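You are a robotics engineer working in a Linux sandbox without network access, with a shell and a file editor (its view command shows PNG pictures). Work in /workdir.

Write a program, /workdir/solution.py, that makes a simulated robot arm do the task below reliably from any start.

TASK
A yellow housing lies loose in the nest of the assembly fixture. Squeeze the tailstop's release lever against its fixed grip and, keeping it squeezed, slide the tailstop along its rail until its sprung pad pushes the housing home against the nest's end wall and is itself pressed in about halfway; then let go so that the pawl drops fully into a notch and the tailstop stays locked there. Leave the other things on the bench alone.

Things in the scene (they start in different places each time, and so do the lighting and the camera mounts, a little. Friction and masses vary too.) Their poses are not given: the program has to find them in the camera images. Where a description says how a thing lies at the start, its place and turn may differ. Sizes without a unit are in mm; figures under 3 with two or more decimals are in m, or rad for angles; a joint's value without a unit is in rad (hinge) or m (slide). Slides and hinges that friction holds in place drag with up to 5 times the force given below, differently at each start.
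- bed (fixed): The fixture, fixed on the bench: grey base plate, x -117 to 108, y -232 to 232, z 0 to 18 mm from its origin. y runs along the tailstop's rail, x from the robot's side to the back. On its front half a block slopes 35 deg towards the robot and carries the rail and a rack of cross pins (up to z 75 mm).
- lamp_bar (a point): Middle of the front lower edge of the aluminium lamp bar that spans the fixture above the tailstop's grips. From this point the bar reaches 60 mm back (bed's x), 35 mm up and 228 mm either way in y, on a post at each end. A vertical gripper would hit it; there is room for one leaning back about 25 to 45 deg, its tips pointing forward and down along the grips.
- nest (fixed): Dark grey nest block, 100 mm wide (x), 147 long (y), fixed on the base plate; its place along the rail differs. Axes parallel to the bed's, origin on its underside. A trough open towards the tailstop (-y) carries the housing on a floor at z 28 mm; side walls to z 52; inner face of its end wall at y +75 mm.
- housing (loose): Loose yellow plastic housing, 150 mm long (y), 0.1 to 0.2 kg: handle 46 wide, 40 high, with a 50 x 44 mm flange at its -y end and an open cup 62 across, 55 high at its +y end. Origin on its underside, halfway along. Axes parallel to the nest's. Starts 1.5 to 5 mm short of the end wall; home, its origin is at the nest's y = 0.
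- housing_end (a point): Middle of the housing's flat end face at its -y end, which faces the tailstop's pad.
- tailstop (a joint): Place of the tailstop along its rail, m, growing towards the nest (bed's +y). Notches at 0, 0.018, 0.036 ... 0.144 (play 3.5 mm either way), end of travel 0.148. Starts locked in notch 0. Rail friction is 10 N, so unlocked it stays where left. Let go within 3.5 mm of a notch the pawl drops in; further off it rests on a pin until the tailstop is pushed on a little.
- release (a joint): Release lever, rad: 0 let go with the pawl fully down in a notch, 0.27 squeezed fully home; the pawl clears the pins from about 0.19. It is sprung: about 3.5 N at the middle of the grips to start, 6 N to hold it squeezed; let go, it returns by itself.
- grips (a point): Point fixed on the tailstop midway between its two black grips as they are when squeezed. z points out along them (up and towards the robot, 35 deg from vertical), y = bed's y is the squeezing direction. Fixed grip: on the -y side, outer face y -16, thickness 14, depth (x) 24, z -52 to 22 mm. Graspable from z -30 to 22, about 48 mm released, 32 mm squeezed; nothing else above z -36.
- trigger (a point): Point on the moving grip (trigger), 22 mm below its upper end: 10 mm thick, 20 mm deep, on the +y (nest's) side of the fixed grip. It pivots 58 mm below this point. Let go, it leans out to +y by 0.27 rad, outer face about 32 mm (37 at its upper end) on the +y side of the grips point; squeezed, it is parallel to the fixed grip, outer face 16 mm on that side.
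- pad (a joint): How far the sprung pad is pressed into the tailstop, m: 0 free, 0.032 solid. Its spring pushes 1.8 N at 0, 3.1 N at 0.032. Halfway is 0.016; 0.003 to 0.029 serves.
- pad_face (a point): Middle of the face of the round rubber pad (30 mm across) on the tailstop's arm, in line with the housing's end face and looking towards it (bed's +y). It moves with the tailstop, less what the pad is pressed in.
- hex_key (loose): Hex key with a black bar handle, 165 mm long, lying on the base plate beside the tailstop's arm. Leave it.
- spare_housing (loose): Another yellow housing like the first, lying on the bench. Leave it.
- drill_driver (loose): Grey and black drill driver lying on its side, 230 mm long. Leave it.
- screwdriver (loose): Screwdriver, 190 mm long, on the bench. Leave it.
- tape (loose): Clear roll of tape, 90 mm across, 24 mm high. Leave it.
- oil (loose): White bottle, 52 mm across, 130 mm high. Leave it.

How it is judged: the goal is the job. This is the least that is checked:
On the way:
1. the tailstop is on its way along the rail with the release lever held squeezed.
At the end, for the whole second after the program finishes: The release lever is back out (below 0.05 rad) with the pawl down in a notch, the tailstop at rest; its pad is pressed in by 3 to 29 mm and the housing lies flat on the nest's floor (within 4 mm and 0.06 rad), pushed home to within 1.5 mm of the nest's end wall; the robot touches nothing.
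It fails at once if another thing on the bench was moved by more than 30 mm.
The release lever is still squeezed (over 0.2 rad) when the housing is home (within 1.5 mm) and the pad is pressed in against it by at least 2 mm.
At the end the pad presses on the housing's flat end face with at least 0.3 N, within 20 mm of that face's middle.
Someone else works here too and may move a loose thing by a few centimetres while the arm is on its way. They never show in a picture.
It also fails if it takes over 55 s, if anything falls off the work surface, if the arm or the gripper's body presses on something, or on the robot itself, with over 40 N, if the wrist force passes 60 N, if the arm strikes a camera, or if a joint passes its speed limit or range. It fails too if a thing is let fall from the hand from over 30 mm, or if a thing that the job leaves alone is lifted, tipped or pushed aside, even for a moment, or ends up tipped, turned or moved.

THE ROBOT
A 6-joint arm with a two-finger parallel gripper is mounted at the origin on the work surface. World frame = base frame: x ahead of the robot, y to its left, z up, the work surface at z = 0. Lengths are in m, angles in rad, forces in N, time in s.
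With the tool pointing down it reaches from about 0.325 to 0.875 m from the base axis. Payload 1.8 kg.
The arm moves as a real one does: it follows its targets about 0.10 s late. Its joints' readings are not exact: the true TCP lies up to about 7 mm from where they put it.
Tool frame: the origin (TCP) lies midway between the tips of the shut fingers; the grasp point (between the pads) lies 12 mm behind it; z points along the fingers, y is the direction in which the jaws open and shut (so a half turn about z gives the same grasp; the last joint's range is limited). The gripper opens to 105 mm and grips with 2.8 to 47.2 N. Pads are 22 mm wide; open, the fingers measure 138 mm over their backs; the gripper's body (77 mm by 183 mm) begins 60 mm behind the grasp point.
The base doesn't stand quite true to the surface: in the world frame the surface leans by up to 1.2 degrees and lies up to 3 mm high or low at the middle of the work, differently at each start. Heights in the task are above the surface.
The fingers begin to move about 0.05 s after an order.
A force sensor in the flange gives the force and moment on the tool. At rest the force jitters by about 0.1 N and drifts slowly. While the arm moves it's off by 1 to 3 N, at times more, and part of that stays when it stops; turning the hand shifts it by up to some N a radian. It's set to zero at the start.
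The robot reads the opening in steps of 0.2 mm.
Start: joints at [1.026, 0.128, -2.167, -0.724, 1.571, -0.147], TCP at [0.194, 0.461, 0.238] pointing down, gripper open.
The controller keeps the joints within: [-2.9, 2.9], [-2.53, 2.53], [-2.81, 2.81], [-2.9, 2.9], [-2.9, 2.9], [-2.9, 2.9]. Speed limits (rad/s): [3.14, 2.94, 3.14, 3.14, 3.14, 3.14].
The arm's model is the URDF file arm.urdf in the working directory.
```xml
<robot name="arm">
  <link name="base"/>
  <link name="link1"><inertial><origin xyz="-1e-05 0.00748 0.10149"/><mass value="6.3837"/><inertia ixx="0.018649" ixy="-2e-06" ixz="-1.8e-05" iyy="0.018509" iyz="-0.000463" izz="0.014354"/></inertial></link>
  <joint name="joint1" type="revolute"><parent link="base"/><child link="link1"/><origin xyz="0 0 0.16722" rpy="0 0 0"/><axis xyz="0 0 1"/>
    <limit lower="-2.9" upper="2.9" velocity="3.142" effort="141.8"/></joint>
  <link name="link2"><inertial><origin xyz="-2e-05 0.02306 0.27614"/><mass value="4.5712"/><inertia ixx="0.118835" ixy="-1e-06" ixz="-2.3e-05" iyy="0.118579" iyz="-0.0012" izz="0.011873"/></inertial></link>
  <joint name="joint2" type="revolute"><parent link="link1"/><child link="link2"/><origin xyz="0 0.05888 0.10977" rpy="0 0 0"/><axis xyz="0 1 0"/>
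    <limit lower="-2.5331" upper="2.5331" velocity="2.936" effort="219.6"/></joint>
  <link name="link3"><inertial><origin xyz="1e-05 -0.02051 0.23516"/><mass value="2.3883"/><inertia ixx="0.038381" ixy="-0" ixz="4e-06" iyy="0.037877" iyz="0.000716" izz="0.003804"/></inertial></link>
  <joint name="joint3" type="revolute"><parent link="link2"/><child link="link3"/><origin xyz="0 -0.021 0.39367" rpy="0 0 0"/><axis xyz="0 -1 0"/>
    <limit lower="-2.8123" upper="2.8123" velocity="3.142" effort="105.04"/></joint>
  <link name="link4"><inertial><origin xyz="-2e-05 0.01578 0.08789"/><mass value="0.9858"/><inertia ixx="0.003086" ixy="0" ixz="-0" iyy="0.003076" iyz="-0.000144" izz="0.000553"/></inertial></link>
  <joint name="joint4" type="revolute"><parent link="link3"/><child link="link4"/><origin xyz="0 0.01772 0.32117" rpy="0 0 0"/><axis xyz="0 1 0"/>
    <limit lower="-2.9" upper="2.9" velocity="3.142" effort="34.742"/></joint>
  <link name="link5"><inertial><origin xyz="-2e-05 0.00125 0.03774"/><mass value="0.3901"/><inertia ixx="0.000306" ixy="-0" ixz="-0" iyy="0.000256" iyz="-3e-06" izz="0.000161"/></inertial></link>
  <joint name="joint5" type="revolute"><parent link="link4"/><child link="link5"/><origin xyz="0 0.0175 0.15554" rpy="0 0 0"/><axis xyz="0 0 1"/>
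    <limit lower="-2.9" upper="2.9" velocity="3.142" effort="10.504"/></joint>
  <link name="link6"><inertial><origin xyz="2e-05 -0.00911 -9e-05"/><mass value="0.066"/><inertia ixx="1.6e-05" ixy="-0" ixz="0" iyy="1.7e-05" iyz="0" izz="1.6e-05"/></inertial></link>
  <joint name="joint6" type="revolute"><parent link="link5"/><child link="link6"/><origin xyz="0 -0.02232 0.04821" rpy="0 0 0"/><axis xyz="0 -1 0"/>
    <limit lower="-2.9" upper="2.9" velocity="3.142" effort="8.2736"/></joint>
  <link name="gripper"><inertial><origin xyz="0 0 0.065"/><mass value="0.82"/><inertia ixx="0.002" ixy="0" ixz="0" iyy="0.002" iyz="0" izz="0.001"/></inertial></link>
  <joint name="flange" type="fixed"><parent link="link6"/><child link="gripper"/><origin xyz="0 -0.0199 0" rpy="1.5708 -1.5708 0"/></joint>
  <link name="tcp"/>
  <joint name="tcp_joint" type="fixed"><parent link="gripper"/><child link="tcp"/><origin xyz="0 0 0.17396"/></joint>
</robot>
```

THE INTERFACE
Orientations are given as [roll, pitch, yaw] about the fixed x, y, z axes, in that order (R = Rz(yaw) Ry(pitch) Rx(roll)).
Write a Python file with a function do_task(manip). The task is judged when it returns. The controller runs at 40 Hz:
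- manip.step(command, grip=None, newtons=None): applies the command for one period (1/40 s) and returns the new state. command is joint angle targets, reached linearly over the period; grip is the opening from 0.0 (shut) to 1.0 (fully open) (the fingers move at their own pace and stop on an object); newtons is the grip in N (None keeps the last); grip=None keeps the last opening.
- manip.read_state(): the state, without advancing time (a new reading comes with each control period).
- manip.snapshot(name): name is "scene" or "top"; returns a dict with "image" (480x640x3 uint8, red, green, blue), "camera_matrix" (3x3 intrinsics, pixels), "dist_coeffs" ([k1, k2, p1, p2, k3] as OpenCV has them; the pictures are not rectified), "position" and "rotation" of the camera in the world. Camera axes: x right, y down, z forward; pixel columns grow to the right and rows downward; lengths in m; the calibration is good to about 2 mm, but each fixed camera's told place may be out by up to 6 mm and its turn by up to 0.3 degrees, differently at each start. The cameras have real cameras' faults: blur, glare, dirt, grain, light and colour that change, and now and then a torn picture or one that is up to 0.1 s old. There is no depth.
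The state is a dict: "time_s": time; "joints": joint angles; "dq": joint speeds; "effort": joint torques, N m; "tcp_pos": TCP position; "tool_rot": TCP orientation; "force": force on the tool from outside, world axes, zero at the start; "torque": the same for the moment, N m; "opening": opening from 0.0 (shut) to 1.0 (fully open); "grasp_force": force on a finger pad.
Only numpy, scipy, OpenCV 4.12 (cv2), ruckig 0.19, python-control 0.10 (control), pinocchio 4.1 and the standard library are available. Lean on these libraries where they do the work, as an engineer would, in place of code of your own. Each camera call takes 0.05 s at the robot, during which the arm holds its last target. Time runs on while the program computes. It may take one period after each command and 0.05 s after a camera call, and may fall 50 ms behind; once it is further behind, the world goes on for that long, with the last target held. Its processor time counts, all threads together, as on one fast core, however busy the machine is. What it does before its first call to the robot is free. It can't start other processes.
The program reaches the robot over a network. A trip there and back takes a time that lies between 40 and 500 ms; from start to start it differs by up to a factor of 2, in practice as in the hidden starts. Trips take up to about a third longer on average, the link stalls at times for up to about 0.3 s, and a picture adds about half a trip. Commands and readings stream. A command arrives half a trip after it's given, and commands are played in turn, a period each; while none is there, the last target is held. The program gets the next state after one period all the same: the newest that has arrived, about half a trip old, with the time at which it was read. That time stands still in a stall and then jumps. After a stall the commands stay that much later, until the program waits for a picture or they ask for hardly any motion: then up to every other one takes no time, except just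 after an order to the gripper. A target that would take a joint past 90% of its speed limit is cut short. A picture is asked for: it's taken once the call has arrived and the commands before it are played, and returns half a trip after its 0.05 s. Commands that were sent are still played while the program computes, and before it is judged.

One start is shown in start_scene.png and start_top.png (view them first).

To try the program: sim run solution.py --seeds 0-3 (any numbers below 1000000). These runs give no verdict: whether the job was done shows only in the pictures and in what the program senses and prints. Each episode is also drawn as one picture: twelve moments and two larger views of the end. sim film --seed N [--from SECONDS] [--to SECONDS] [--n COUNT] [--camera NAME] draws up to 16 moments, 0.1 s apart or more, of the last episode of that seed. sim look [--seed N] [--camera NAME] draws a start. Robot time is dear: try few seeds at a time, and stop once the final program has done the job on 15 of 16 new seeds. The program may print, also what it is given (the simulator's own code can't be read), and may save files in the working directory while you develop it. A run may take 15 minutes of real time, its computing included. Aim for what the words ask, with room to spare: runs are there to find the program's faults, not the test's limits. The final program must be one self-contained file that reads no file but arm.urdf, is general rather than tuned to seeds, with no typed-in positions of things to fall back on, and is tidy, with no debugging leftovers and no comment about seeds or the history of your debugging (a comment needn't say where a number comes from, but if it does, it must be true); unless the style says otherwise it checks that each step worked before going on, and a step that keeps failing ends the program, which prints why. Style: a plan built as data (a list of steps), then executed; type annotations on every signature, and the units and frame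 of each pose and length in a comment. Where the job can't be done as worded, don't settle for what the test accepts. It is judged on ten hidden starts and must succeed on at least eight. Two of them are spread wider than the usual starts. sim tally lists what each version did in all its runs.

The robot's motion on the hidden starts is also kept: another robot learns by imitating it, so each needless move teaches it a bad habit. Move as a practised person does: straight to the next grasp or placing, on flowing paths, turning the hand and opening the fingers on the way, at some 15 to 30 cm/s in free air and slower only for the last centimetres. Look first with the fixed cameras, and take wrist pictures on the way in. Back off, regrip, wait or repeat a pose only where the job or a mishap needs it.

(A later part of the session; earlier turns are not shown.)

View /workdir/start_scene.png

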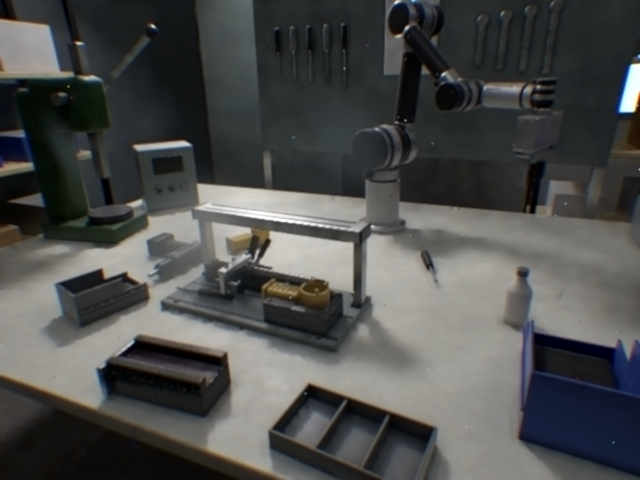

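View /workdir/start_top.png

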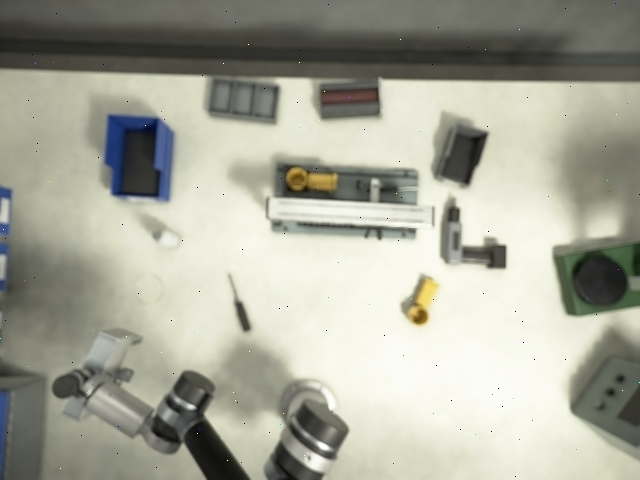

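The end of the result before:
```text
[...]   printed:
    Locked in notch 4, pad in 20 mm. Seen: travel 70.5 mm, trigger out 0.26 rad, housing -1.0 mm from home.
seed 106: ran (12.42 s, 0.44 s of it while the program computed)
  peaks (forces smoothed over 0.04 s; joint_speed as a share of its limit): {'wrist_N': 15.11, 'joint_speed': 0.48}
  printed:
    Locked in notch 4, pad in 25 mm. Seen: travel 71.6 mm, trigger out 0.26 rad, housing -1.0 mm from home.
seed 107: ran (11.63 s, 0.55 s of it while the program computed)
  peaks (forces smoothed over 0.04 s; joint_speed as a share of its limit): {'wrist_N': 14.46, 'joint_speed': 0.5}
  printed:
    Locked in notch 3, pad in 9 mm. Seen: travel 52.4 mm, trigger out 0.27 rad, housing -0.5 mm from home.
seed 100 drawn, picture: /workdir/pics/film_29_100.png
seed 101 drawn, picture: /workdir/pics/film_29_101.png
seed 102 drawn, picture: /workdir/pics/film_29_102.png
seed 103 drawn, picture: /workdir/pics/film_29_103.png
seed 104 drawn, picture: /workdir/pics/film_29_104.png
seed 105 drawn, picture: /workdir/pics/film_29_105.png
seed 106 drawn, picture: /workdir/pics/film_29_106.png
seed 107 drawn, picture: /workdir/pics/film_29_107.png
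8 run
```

```bash
cd /workdir; sim run solution.py --seeds 108-115
```

View /workdir/pics/film_29_104.png

```text
seed 108: ran (12.14 s, 0.48 s of it while the program computed)
  peaks (forces smoothed over 0.04 s; joint_speed as a share of its limit): {'wrist_N': 15.77, 'joint_speed': 0.5}
  printed:
    Locked in notch 3, pad in 10 mm. Seen: travel 52.0 mm, trigger out 0.27 rad, housing 0.5 mm from home.
seed 109: ran (12.47 s, 0.59 s of it while the program computed)
  peaks (forces smoothed over 0.04 s; joint_speed as a share of its limit): {'wrist_N': 15.36, 'joint_speed': 0.52}
  printed:
    Locked in notch 4, pad in 21 mm. Seen: travel 71.5 mm, trigger out 0.27 rad, housing 0.5 mm from home.
seed 110: ran (12.7 s, 0.48 s of it while the program computed)
  peaks (forces smoothed over 0.04 s; joint_speed as a share of its limit): {'wrist_N': 20.77, 'joint_speed': 0.5}
  printed:
    Locked in notch 6, pad in 19 mm. Seen: travel 107.6 mm, trigger out 0.27 rad, housing 1.0 mm from home.
seed 111: ran (12.68 s, 0.57 s of it while the program computed)
  peaks (forces smoothed over 0.04 s; joint_speed as a share of its limit): {'wrist_N': 15.13, 'joint_speed': 0.49}
  printed:
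    Locked in notch 3, pad in 7 mm. Seen: travel 51.2 mm, trigger out 0.27 rad, housing -0.5 mm from home.
seed 112: ran (11.57 s, 0.57 s of it while the program computed)
  peaks (forces smoothed over 0.04 s; joint_speed as a share of its limit): {'wrist_N': 15.31, 'joint_speed': 0.51}
  printed:
    Locked in notch 5, pad in 23 mm. Seen: travel 88.1 mm, trigger out 0.27 rad, housing -0.5 mm from home.
seed 113: ran (12.65 s, 0.6 s of it while the program computed)
  peaks (forces smoothed over 0.04 s; joint_speed as a share of its limit): {'wrist_N': 14.67, 'joint_speed': 0.48}
  printed:
    Locked in notch 6, pad in 11 mm. Seen: travel 105.9 mm, trigger out 0.27 rad, housing 0.5 mm from home.
seed 114: ran (12.79 s, 0.55 s of it while the program computed)
  peaks (forces smoothed over 0.04 s; joint_speed as a share of its limit): {'wrist_N': 15.23, 'joint_speed': 0.48}
  printed:
    Locked in notch 5, pad in 14 mm. Seen: travel 86.5 mm, trigger out 0.27 rad, housing -0.5 mm from home.
seed 115: ran (13.34 s, 0.68 s of it while the program computed)
  peaks (forces smoothed over 0.04 s; joint_speed as a share of its limit): {'wrist_N': 16.15, 'joint_speed': 0.48}
  printed:
    Locked in notch 4, pad in 25 mm. Seen: travel 69.4 mm, trigger out 0.27 rad, housing 0.0 mm from home.
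seed 108 drawn, picture: /workdir/pics/film_37_108.png
seed 109 drawn, picture: /workdir/pics/film_37_109.png
seed 110 drawn, picture: /workdir/pics/film_37_110.png
seed 111 drawn, picture: /workdir/pics/film_37_111.png
seed 112 drawn, picture: /workdir/pics/film_37_112.png
seed 113 drawn, picture: /workdir/pics/film_37_113.png
seed 114 drawn, picture: /workdir/pics/film_37_114.png
seed 115 drawn, picture: /workdir/pics/film_37_115.png
8 run
```

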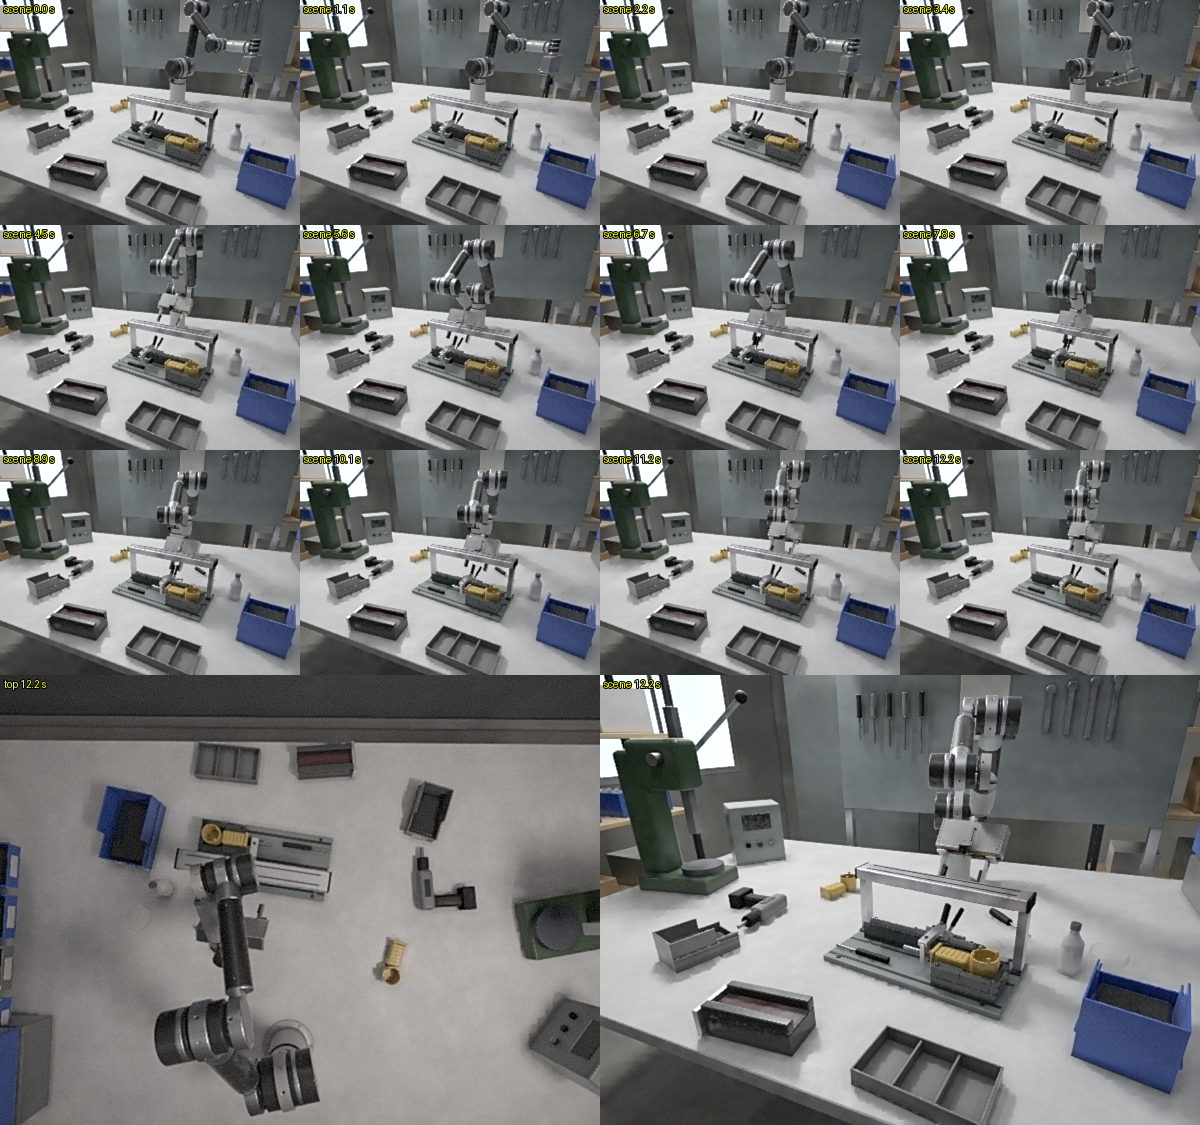

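```bash
cd /workdir; python3 - <<'E'
import cv2,glob,numpy as np
T=[]
for s in range(100,116):
    im=cv2.imread(glob.glob(f'pics/film_*_{s}.png')[0]); c=cv2.resize(im[805:1045,740:1100],None,fx=1.35,fy=1.35,interpolation=cv2.INTER_CUBIC); cv2.putText(c,str(s),(5,20),0,.7,(0,0,255),2); T.append(c)
cv2.imwrite('pics/ends.png',np.vstack([np.hstack(T[i:i+4]) for i in range(0,16,4)]))
E
sim tally; grep -n -i "seed\|debug\|pickle\|open(" solution.py
```

View /workdir/pics/ends.png

```text
version 1, cap.py: 6 runs, on seeds 0-5; peak wrist force 0 N, highest fall 0 mm, largest shift of a thing to be left alone 0 mm
version 2, probe.py: 2 runs, on seeds 3-4; peak wrist force 50 N, highest fall 0 mm, largest shift of a thing to be left alone 0 mm
version 3, dbg.py: 2 runs, on seeds 3-4; peak wrist force 20 N, highest fall 0 mm, largest shift of a thing to be left alone 0 mm
version 4, win.py: 1 runs, on seeds 5; peak wrist force 17 N, highest fall 0 mm, largest shift of a thing to be left alone 0 mm
version 5, dbg.py: 8 runs, on seeds 10-17; peak wrist force 19 N, highest fall 0 mm, largest shift of a thing to be left alone 0 mm
version 6, f1.py: 1 runs, on seeds 5; peak wrist force 18 N, highest fall 0 mm, largest shift of a thing to be left alone 0 mm
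version 7, f2.py: 1 runs, on seeds 13; peak wrist force 15 N, highest fall 0 mm, largest shift of a thing to be left alone 0 mm
version 8, solution.py as it stands: 16 runs, on seeds 100-115; peak wrist force 21 N, highest fall 0 mm, largest shift of a thing to be left alone 0 mm
411:def solve_pose(pose: pin.SE3, seed: Array) -> Array:
412:    """Joint angles near seed that put the TCP at pose."""
413:    joints = seed.copy()
424:def solve_place(place: Array, seed: Array) -> Array:
425:    """Joint angles that put the TCP at place, with the last link's pitch and the hand's joints as in seed."""
427:    joints = seed.copy()
571:# The wrist as it is at the start, then turned over: the hand's turn in the grips frame, and a seed posture.
649:    for (hand_turn, seed), lift in product(WRISTS, (0.0, 0.06, 0.12)):
653:            goal = solve_pose(pose, seed)
```

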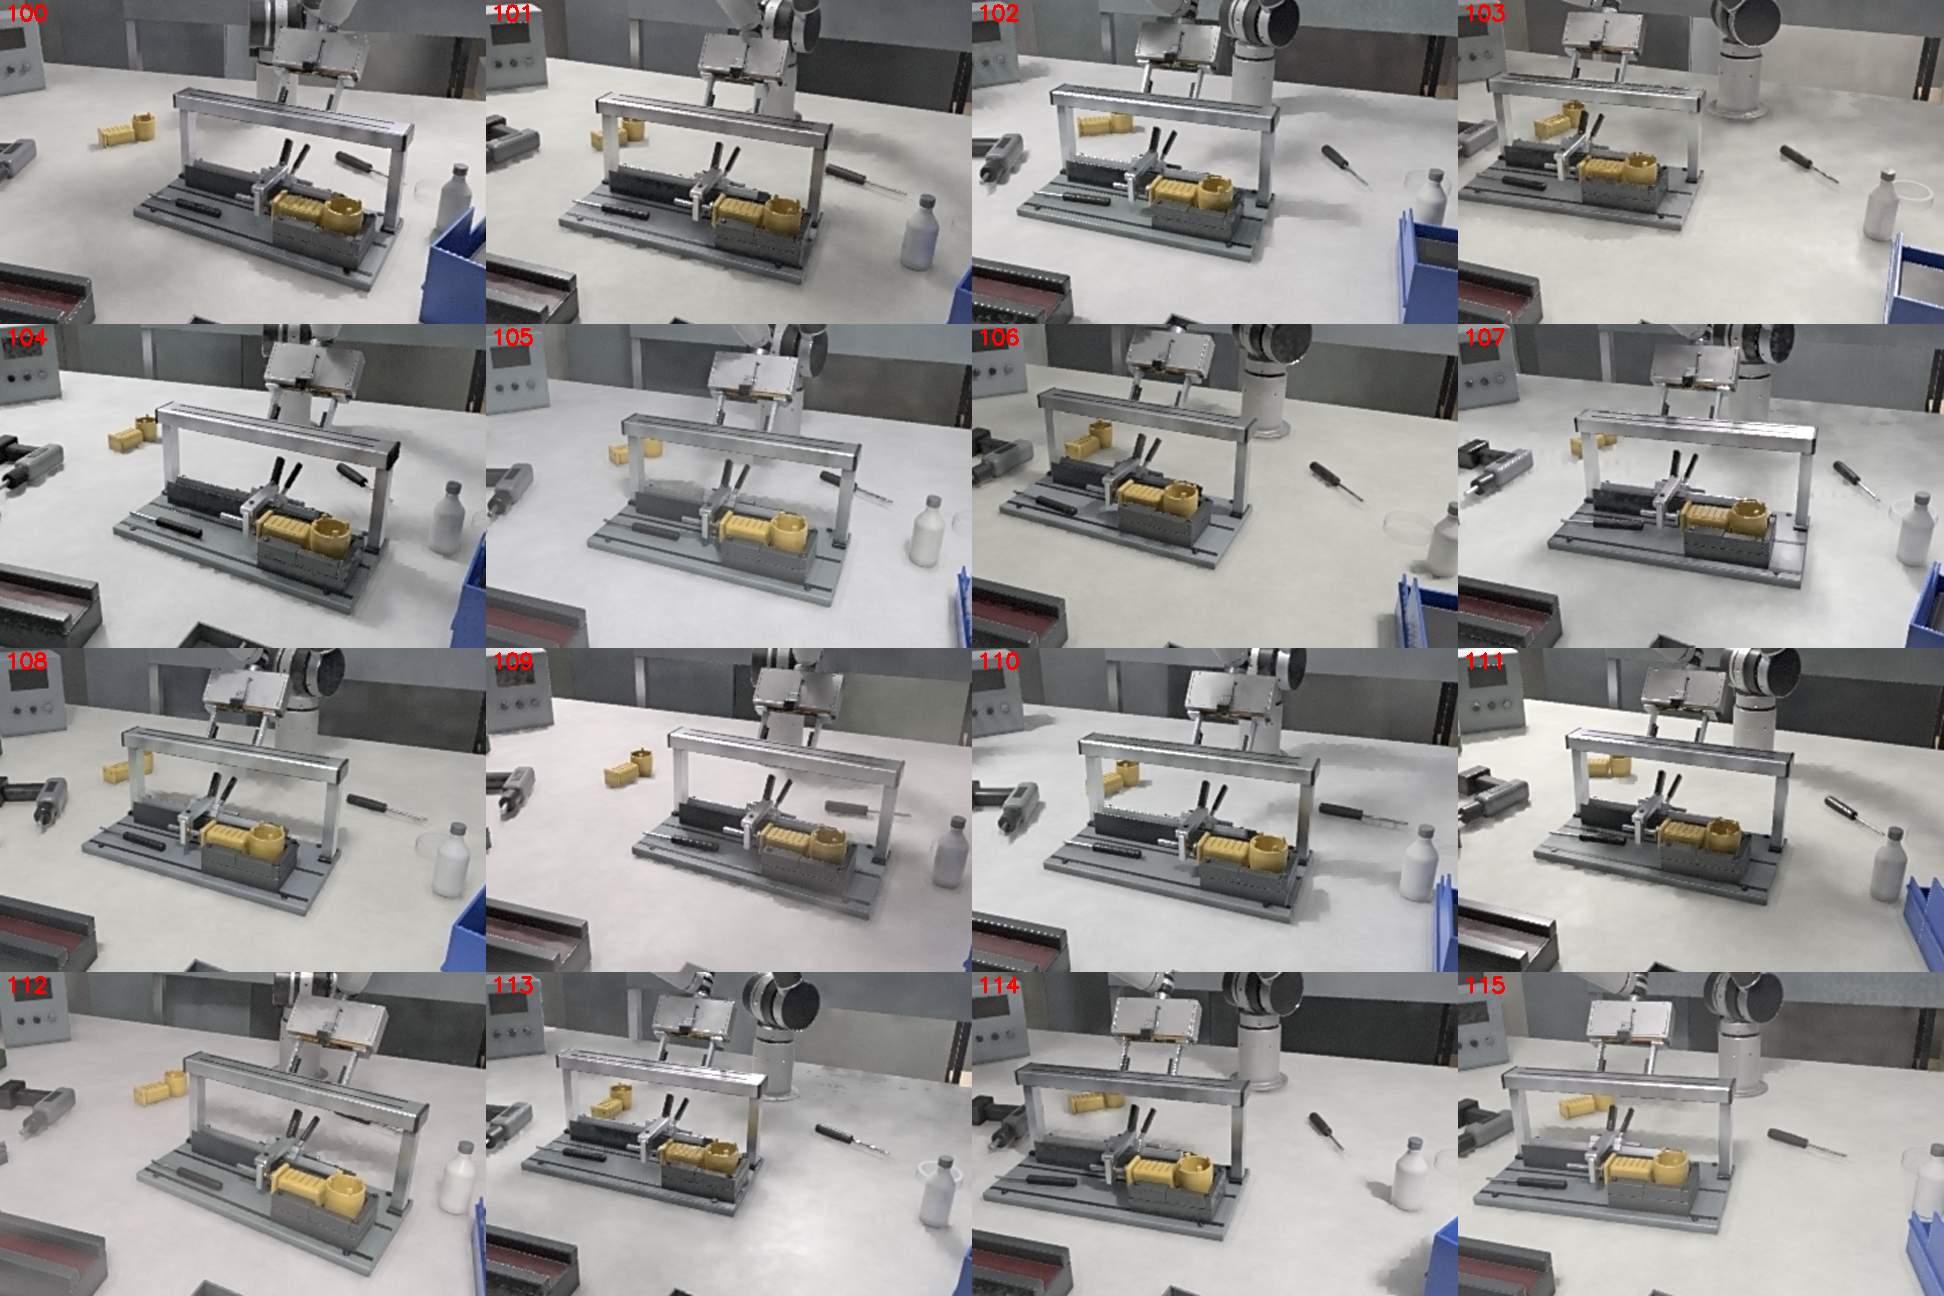

